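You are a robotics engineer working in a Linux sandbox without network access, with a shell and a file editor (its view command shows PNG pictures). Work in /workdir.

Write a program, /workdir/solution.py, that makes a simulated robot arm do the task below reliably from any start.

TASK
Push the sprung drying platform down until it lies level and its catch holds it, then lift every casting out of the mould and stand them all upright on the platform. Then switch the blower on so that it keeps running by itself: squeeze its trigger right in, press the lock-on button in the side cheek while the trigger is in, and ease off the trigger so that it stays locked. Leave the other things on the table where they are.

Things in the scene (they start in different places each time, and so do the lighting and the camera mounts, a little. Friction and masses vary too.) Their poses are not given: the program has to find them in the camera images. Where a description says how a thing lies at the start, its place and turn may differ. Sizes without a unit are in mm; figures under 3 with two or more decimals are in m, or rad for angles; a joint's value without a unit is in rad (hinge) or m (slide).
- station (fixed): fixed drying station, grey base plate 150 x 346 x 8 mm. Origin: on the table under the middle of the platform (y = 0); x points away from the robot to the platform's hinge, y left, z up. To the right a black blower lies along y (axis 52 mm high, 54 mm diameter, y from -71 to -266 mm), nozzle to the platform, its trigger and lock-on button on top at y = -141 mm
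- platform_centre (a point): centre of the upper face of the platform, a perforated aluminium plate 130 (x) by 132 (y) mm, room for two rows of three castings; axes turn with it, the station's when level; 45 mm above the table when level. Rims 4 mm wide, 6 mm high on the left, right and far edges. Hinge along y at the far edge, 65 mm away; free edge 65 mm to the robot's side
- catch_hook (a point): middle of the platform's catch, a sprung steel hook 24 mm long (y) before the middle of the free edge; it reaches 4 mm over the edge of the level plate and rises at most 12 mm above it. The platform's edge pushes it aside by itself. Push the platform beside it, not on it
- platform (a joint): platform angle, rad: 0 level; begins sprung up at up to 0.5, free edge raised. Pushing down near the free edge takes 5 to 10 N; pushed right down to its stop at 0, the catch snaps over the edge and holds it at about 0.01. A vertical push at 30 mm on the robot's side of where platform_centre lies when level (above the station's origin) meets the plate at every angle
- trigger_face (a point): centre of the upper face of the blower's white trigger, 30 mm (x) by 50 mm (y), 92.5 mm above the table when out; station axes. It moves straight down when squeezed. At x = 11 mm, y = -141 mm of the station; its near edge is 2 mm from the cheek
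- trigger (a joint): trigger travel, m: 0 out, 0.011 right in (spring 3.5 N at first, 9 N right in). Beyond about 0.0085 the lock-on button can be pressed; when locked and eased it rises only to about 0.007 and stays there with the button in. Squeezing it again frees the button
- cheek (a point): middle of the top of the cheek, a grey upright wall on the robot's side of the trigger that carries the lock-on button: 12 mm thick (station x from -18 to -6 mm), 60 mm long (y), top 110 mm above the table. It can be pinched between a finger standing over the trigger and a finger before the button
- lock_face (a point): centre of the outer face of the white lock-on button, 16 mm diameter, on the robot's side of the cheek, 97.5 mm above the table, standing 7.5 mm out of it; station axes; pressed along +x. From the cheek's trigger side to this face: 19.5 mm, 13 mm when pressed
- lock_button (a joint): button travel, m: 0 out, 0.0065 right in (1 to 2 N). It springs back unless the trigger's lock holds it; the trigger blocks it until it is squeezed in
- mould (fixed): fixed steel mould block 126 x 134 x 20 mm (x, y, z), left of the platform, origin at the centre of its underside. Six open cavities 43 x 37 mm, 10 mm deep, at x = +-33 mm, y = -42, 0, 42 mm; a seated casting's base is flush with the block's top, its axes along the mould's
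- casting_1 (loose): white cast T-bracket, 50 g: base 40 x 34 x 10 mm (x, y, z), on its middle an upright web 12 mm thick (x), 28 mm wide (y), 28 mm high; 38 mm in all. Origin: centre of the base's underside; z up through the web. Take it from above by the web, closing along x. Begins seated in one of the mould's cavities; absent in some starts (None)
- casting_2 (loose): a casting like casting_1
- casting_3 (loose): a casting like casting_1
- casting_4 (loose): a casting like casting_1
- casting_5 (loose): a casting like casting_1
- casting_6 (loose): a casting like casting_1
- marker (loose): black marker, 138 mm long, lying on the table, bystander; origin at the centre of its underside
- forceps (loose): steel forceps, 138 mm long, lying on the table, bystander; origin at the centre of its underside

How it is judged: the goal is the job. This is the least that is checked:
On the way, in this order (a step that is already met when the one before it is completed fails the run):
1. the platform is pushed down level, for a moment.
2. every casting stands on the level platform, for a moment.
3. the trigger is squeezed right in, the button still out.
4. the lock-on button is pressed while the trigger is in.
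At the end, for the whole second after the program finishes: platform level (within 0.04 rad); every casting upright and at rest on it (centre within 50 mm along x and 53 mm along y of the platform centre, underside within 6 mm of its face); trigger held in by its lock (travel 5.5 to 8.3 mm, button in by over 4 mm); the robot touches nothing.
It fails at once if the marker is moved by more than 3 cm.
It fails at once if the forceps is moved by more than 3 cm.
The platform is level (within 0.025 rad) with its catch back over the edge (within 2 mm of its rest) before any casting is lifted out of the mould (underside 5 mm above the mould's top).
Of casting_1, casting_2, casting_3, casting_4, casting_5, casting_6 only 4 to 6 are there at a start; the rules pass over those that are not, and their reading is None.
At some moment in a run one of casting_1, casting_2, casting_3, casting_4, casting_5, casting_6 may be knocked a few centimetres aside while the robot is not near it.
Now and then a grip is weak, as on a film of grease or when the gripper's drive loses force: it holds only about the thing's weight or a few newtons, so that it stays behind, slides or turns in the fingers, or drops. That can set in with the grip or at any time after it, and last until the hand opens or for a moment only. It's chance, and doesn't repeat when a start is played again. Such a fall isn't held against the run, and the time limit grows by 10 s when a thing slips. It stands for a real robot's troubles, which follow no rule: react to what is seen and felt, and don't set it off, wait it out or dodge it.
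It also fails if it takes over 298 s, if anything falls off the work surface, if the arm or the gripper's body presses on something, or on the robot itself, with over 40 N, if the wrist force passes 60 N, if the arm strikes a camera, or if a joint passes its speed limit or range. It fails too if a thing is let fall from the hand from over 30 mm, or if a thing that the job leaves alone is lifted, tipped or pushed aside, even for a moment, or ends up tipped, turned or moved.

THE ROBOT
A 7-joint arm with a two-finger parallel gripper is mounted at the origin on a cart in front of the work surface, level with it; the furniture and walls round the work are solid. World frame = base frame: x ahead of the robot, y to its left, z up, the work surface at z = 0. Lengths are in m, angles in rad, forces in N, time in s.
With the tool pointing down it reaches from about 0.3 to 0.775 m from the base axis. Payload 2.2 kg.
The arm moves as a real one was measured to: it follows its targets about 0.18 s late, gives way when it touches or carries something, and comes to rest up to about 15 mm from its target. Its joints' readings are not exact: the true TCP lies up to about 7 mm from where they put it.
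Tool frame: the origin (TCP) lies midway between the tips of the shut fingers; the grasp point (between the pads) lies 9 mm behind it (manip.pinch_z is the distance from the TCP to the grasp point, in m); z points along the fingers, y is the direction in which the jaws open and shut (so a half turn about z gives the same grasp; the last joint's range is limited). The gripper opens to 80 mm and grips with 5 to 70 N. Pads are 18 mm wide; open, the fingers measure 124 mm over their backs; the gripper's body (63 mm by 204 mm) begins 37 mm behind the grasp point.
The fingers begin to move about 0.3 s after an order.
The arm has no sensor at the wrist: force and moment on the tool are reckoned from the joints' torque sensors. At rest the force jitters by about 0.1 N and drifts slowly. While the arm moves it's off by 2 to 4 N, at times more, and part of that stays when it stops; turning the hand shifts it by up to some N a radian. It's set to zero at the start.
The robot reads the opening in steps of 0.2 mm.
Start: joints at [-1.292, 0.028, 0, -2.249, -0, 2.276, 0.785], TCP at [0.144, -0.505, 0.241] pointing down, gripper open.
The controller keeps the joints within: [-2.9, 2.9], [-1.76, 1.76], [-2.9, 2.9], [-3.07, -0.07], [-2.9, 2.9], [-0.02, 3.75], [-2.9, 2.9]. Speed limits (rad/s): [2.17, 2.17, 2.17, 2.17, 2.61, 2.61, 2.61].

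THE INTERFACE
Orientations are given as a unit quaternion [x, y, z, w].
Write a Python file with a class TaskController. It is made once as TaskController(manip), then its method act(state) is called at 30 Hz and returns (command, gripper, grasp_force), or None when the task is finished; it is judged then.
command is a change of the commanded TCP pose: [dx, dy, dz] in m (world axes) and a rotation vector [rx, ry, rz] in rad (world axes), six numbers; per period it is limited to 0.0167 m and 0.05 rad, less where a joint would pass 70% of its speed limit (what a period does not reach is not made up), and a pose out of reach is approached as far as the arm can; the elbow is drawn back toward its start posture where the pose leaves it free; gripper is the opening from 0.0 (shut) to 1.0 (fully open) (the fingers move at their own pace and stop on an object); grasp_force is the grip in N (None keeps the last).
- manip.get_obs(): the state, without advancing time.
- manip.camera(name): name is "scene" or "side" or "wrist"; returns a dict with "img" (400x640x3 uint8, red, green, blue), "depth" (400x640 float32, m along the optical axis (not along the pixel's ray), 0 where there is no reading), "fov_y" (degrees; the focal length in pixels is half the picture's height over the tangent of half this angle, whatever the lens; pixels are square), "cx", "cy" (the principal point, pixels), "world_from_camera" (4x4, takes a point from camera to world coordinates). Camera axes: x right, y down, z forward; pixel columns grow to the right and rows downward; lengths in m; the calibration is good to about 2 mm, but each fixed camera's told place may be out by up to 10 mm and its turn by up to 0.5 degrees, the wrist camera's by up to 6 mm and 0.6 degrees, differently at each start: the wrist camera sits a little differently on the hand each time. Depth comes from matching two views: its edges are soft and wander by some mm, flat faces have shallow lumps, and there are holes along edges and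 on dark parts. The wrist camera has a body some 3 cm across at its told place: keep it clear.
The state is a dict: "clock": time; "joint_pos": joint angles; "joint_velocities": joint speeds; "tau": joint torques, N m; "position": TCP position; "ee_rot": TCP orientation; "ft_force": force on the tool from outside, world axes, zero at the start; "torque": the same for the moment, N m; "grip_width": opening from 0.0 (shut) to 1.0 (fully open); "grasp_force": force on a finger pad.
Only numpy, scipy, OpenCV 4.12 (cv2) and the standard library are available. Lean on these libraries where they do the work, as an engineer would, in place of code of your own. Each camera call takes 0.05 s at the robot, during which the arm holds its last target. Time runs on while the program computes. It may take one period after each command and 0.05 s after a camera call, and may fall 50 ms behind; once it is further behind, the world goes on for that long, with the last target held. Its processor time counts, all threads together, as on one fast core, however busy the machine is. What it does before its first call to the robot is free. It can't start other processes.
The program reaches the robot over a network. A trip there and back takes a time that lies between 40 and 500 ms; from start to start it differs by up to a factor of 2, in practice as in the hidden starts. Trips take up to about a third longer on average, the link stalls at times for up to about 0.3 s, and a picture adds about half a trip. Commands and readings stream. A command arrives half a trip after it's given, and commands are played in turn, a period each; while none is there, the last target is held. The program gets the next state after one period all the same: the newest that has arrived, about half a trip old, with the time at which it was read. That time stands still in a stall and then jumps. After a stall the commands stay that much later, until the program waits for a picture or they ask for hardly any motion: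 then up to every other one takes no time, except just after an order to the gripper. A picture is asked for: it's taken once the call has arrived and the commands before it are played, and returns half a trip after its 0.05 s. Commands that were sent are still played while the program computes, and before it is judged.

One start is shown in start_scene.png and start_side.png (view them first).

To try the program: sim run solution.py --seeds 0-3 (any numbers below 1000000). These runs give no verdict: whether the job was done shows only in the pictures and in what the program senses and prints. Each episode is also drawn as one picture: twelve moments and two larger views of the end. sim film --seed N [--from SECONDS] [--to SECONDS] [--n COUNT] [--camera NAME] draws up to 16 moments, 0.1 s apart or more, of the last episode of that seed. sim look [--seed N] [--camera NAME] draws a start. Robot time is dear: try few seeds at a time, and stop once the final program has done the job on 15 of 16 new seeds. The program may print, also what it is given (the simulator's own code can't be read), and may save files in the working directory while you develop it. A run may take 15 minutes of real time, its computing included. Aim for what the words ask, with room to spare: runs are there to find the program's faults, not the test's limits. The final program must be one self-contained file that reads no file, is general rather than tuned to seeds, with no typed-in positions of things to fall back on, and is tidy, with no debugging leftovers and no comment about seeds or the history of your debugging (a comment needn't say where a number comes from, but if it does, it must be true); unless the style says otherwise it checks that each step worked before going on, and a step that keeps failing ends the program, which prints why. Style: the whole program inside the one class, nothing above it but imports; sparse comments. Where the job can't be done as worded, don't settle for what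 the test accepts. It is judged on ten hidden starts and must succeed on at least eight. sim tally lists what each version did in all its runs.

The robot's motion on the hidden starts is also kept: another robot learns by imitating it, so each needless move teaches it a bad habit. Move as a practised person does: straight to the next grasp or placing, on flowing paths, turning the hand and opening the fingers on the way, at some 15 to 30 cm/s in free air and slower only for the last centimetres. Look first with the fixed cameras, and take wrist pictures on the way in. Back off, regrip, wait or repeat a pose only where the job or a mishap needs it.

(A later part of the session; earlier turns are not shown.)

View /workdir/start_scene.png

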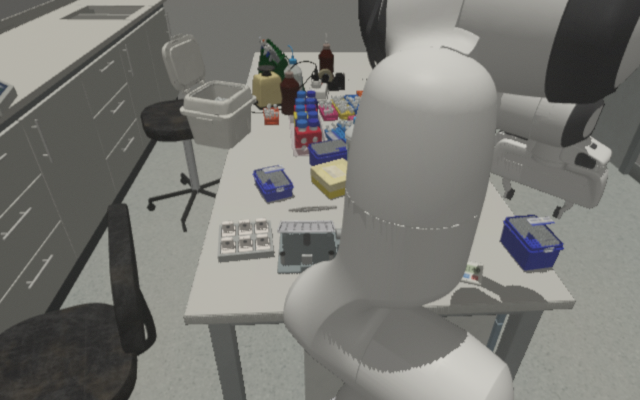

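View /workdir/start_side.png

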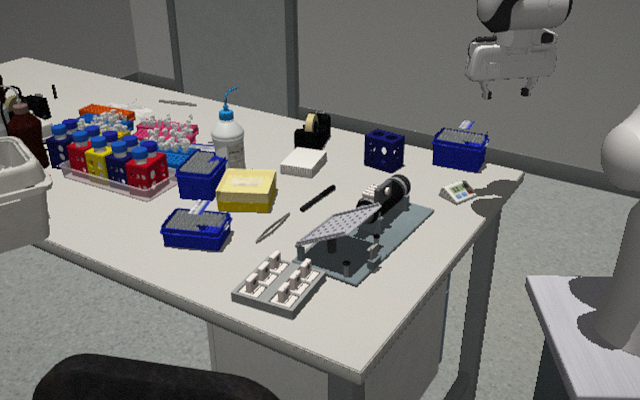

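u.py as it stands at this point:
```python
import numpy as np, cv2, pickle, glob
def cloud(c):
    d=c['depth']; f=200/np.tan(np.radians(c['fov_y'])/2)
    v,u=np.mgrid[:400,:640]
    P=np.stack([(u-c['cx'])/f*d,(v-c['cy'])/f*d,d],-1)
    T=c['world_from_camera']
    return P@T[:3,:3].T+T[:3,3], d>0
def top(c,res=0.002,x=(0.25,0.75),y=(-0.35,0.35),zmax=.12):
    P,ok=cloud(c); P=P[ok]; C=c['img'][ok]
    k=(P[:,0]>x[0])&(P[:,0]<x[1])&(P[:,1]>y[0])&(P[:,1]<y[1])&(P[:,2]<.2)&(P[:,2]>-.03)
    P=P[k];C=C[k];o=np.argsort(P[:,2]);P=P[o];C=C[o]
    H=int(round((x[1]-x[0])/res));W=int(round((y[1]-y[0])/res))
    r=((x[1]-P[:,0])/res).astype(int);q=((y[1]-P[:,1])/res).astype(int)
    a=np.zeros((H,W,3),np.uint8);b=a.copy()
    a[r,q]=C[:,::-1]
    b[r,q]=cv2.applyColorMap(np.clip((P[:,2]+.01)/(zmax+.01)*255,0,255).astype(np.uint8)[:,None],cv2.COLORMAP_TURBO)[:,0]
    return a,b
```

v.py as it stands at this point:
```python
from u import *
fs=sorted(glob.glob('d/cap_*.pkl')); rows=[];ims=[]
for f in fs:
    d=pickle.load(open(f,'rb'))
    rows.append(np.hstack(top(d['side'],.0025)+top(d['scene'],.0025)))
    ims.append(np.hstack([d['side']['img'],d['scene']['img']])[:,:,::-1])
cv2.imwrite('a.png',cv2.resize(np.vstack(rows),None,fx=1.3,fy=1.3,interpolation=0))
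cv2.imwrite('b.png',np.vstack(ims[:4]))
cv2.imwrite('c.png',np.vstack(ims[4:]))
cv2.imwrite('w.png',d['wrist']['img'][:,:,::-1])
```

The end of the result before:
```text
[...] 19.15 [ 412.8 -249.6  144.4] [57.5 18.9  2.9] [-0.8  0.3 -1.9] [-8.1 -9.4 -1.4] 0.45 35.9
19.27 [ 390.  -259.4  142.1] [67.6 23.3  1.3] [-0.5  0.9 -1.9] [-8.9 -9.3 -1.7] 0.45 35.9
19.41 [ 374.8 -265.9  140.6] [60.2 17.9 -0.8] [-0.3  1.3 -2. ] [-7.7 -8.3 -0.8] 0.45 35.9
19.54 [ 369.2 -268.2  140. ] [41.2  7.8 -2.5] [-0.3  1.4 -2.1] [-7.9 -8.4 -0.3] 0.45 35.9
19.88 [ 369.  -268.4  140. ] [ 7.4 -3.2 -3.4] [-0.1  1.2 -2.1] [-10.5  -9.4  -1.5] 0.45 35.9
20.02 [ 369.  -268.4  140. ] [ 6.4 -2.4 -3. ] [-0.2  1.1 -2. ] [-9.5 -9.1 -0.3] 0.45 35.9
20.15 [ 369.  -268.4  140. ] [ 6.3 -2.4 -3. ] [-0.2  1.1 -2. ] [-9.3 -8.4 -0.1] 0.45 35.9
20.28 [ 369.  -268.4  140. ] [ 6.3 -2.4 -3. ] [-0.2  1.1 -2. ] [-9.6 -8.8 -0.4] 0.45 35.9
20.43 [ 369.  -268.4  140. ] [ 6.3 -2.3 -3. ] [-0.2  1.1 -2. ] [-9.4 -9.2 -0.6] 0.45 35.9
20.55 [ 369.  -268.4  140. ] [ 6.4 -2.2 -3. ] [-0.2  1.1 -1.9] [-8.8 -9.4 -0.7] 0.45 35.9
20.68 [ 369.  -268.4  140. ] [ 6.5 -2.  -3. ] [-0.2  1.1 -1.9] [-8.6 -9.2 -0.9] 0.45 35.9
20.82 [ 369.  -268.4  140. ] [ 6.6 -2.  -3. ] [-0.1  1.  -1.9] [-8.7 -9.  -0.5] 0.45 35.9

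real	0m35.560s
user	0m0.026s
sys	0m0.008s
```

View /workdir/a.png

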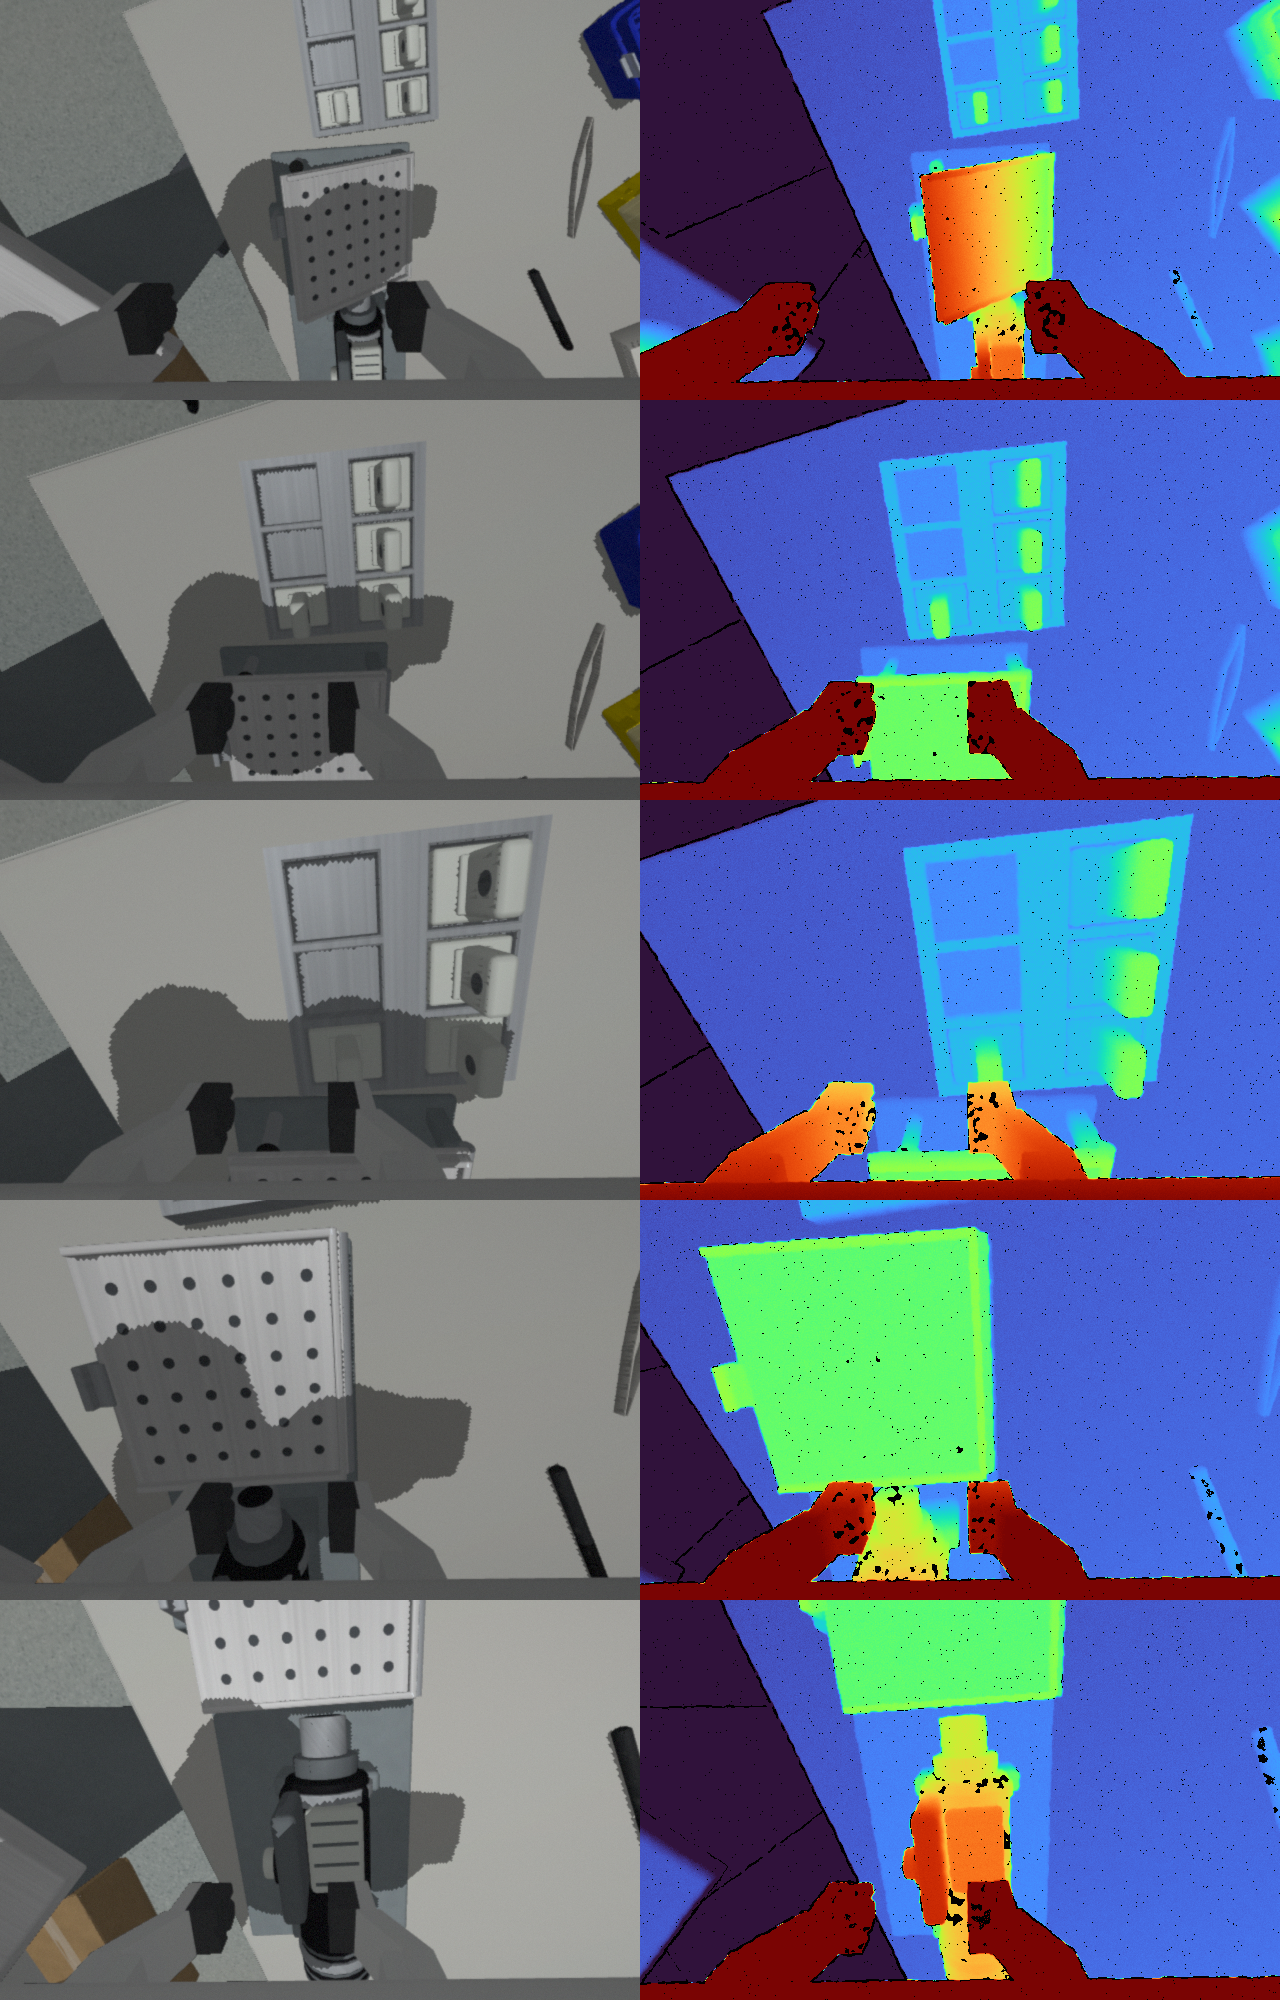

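```bash
cd /workdir; cat > kin.py <<'E'
from u import *
from scipy.spatial.transform import Rotation as R
DH=[(0,.333,0),(0,0,-1),(0,.316,1),(.0825,0,1),(-.0825,.384,-1),(0,0,1),(.088,0,1)]
def fk(q,L=.107+.1122):
    T=np.eye(4);o=[];z=[]
    for (a,d,al),t in zip(DH,q):
        ca,sa=(1,0) if al==0 else (0,al);c,s=np.cos(t),np.sin(t)
        T=T@np.array([[c,-s,0,a],[s*ca,c*ca,-sa,-d*sa],[s*sa,c*sa,ca,d*ca],[0,0,0,1]]);o.append(T[:3,3]);z.append(T[:3,2])
    p=T[:3,3]+L*T[:3,2];z=np.array(z)
    return p,R.from_matrix(T[:3,:3])*R.from_euler('z',-np.pi/4),np.vstack([np.cross(z,p-np.array(o)).T,z.T])
def plot(series,fn,W=1500,H=200):
    rows=[]
    for name,t,ys in series:
        im=np.full((H,W,3),255,np.uint8);lo=min(np.min(y) for y in ys);hi=max(np.max(y) for y in ys)+1e-9
        Y=lambda y:(H-5-(np.asarray(y)-lo)/(hi-lo)*(H-10));X=lambda x:(np.asarray(x)-t[0])/(t[-1]-t[0])*W
        cv2.line(im,(0,int(Y(0))),(W,int(Y(0))),(150,150,150))
        for k in range(int(t[0])+1,int(t[-1])+1):cv2.line(im,(int(X(k)),0),(int(X(k)),H),(225,225,225));cv2.putText(im,str(k),(int(X(k)),H-3),0,.35,(0,0,0))
        for y,c in zip(ys,[(0,0,255),(0,150,0),(255,0,0),(0,0,0)]):cv2.polylines(im,[np.c_[X(t),Y(y)].astype(np.int32)],False,c)
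        cv2.putText(im,'%s %.4g..%.4g'%(name,lo,hi),(5,15),0,.5,(0,0,0));im[-1]=0;rows.append(im)
    cv2.imwrite(fn,np.vstack(rows))
E
cat > idn.py <<'E'
from kin import *
np.set_printoptions(precision=4,suppress=True,linewidth=200)
for f in sorted(glob.glob('d/ex_*'))[::-1]:
  log,pics,b=pickle.load(open(f,'rb'))
  print([ (fk(l['joint_pos'])[0]-l['position'])*1e3 for l in log[::200]])
  q0=log[0]['joint_pos'];q=q0.copy();Q=[]
  for l in log:
    for k in range(3):
        p,r,J=fk(q);Ji=np.linalg.pinv(J)
        q=q+Ji@np.r_[l['cp']-p,(R.from_quat(l['cr'])*r.inv()).as_rotvec()]+(k==0)*.05*(np.eye(7)-Ji@J)@(q0-q)
    Q.append(q)
  Q=np.array(Q);M=np.array([l['joint_pos'] for l in log]);V=np.array([l['joint_velocities'] for l in log]);t=np.array([l['clock'] for l in log])
  for j in range(7):
    k=abs(V[:,j])>.02;Qd=np.interp(t-.13,t,Q[:,j])
    A=np.c_[V[:,j],np.sign(V[:,j]),np.ones(len(t))][k];x=np.linalg.lstsq(A,(Qd-M[:,j])[k],rcond=None)[0];print(j,x,np.std(A@x-(Qd-M[:,j])[k]))
plot([('q%d'%j,t,[Q[:,j],M[:,j]]) for j in (0,2)]+[('e%d'%j,t,[np.clip(Q[:,j]-M[:,j],-.04,.04),np.clip(V[:,j]*.2,-.04,.04)]) for j in range(7)],'a.png')
E
python3 idn.py
cat > fg.py <<'E'
from kin import *
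np.set_printoptions(precision=1,suppress=True,linewidth=200)
rows=[]
for f in sorted(glob.glob('d/cap_*.pkl')):
    d=pickle.load(open(f,'rb'));c=d['wrist'];st=d['st']
    P,ok=cloud(c);r=R.from_quat(st['ee_rot']);Q=r.inv().apply(P[ok]-st['position'])*1e3
    Q=Q[(Q[:,2]<15)&(Q[:,2]>-85)&(abs(Q[:,1])<75)&(abs(Q[:,0])<49)]
    a=np.full((400,1000,3),255,np.uint8)
    for v in(-40,40):cv2.line(a,(300+v*4,0),(300+v*4,400),(0,0,255))
    for v in(-9,9,31.5):cv2.line(a,(int(800+v*4),0),(int(800+v*4),400),(0,0,255))
    cv2.line(a,(0,340),(1000,340),(0,0,255))
    a[(Q[:,2]*4+340).astype(int),(Q[:,1]*4+300).astype(int)]=0;a[(Q[:,2]*4+340).astype(int),(Q[:,0]*4+800).astype(int)]=0
    rows.append(a)
print(r.inv().apply(c['world_from_camera'][:3,3]-st['position'])*1e3)
cv2.imwrite('b.png',np.hstack([np.vstack(rows[:4]),np.vstack(rows[4:])]))
E
python3 fg.py
```

View /workdir/a.png

View /workdir/b.png

```text
[array([-0., -0., -0.]), array([-0., -0., -0.]), array([-0., -0., -0.])]
0 [ 0.8924 -0.0137 -0.3937] 0.115117997517862
1 [0.021  0.0501 0.0431] 0.029230626213643668
2 [-0.1154 -0.1479  0.249 ] 0.09481994116029094
3 [0.2385 0.026  0.0081] 0.02064841198478653
4 [-1.2387 -0.0458 -0.2591] 0.056224491769308424
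5 [ 0.1596  0.0259 -0.0343] 0.02598355183566499
6 [0.3958 0.0433 0.1533] 0.08579451441445872
[array([-0., -0., -0.]), array([-0., -0., -0.]), array([ 0., -0.,  0.])]
0 [ 0.9647 -0.0282 -0.3855] 0.1329146432986102
1 [0.0261 0.0391 0.0571] 0.03339248577294491
2 [-0.2934 -0.1165  0.2718] 0.10522019082993168
3 [0.2288 0.0235 0.0046] 0.01751947582769502
4 [-1.4583 -0.0484 -0.2672] 0.05523273027839532
5 [ 0.1496  0.0293 -0.0409] 0.023183297052134604
6 [0.4049 0.0321 0.086 ] 0.07872790362227196
[array([-0., -0.,  0.]), array([-0., -0., -0.]), array([-0., -0., -0.])]
0 [ 0.935   0.0117 -0.429 ] 0.13618641015278696
1 [0.0754 0.0517 0.0303] 0.0338539893248025
2 [-0.9569 -0.0223  0.313 ] 0.13198602454572034
3 [0.2768 0.0218 0.0038] 0.020428750084927318
4 [ 1.8889 -0.131  -0.1075] 0.13190374619435005
5 [ 0.1734  0.0276 -0.0249] 0.027371461599807786
6 [0.2944 0.0938 0.1295] 0.08099197623315842
[ 66.5  16.6 -92.2]
```

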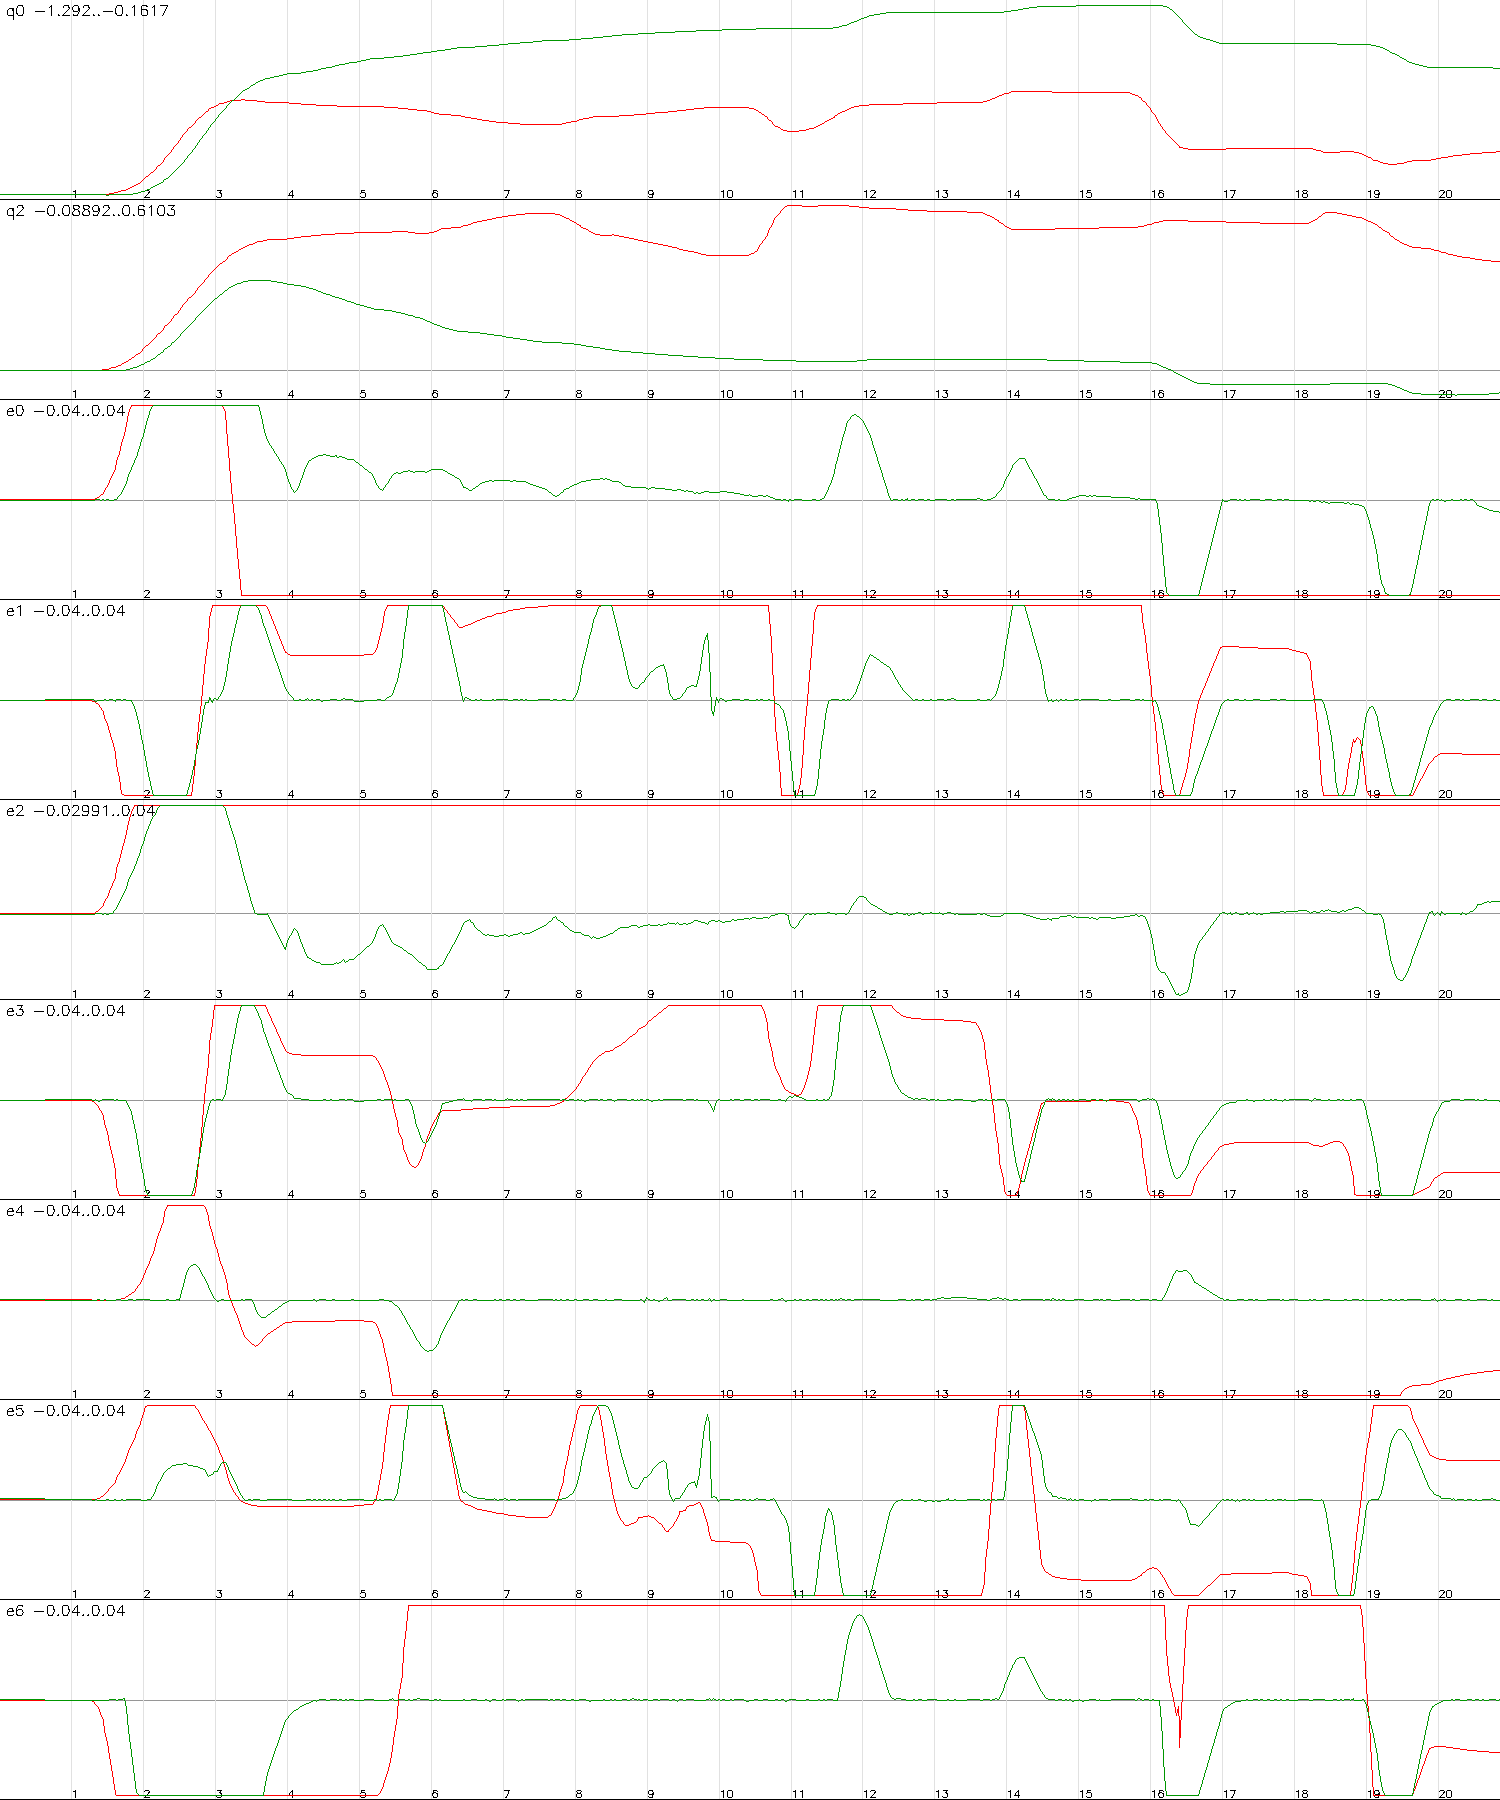

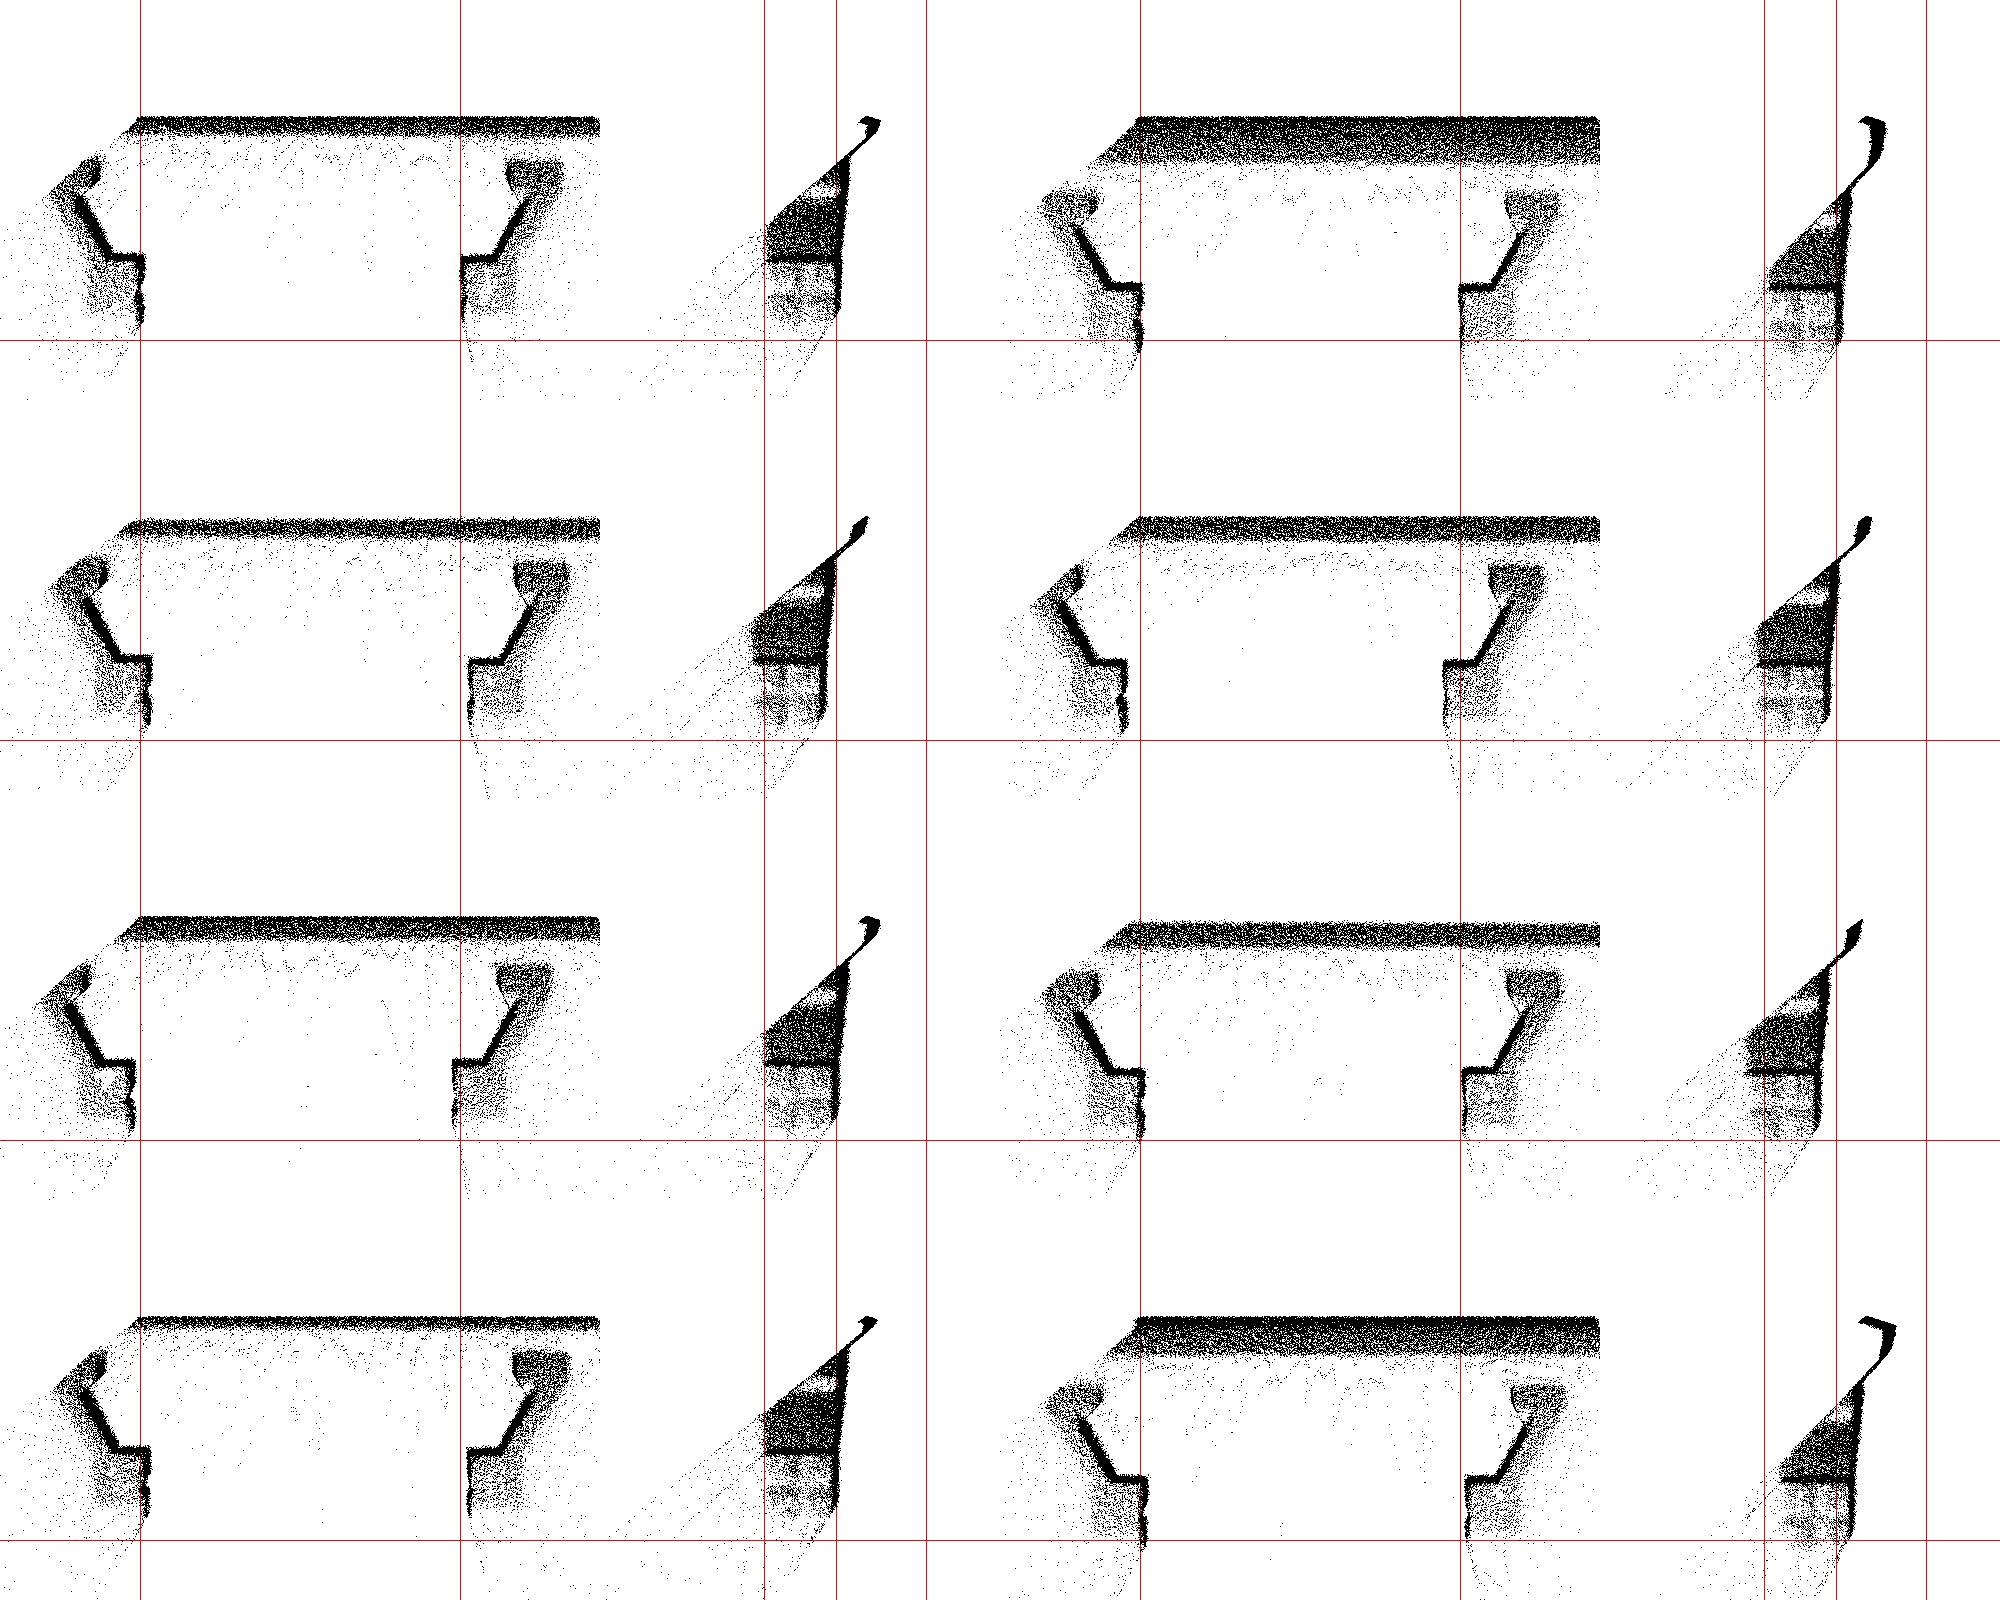

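```bash
cd /workdir; cat > idn.py <<'E'
from kin import *
np.set_printoptions(precision=4,suppress=True,linewidth=200)
def ik(log,g):
  q0=log[0]['joint_pos'];q=q0.copy();Q=[]
  for l in log:
    for k in range(2):
        p,r,J=fk(q);Ji=np.linalg.pinv(J)
        q=q+Ji@np.r_[l['cp']-p,(R.from_quat(l['cr'])*r.inv()).as_rotvec()]+(k==0)*g*(np.eye(7)-Ji@J)[:,2]*(-q[2])
    Q.append(q)
  return np.array(Q)
for f in sorted(glob.glob('d/ex_*'))[::-1]:
  log,pics,b=pickle.load(open(f,'rb'))
  M=np.array([l['joint_pos'] for l in log]);V=np.array([l['joint_velocities'] for l in log]);t=np.array([l['clock'] for l in log])
  gs=np.arange(.02,.07,.005);e=[np.std((ik(log,g)-M)[90:260,2]) for g in gs];g=gs[np.argmin(e)];print(g,np.array(e));Q=ik(log,g)
  for j in range(7):
    k=(abs(V[:,j])>.02)&((t<7.8)|(t>11.2));Qd=np.interp(t-.13,t,Q[:,j])
    A=np.c_[V[:,j],np.sign(V[:,j]),np.ones(len(t))][k];x=np.linalg.lstsq(A,(Qd-M[:,j])[k],rcond=None)[0];print(j,x,np.std(A@x-(Qd-M[:,j])[k]))
plot([('e%d'%j,t,[np.clip(np.interp(t-.13,t,Q[:,j])-M[:,j],-.04,.04),np.clip(V[:,j]*.2,-.04,.04)]) for j in range(7)],'a.png')
E
python3 idn.py
```

View /workdir/a.png

```text
0.02 [0.0116 0.0163 0.0222 0.0283 0.034  0.0394 0.0441 0.0484 0.0521 0.0554]
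0 [ 0.1777  0.0021 -0.0235] 0.01266432710109735
1 [ 0.1231  0.0334 -0.0059] 0.016817030439508718
2 [ 0.1075 -0.0054  0.0117] 0.008156369241829449
3 [0.2289 0.0283 0.0015] 0.016492855616814153
4 [ 0.0917  0.0186 -0.0045] 0.007875318816414257
5 [0.1665 0.021  0.0003] 0.017092457705037062
6 [ 0.1725  0.0286 -0.0435] 0.017563289016230155
0.02 [0.0117 0.0162 0.0217 0.0273 0.0326 0.0376 0.042  0.0459 0.0494 0.0524]
0 [ 0.2086  0.0036 -0.0237] 0.018257247706691866
1 [0.1315 0.0261 0.002 ] 0.020193228626142597
2 [ 0.1125 -0.0001  0.0138] 0.008513231232468686
3 [ 0.2335  0.0224 -0.0036] 0.014904252973372712
4 [ 0.0952  0.0214 -0.002 ] 0.007685524069188855
5 [ 0.1587  0.0245 -0.0027] 0.01377849247038466
6 [ 0.1921  0.0199 -0.1175] 0.03887778969870437
0.02 [0.0098 0.0147 0.0208 0.0269 0.0326 0.0378 0.0424 0.0465 0.0501 0.0531]
0 [ 0.1987  0.0062 -0.0217] 0.01328725069304344
1 [ 0.1273  0.0371 -0.0059] 0.020141584503228383
2 [0.0876 0.0052 0.0125] 0.008376222765447385
3 [ 0.2526  0.0261 -0.0011] 0.017838978200735926
4 [0.3053 0.0164 0.0059] 0.004343539525108036
5 [0.1787 0.0217 0.0023] 0.018772172112098397
6 [ 0.2224  0.028  -0.0223] 0.013822602151441614
```

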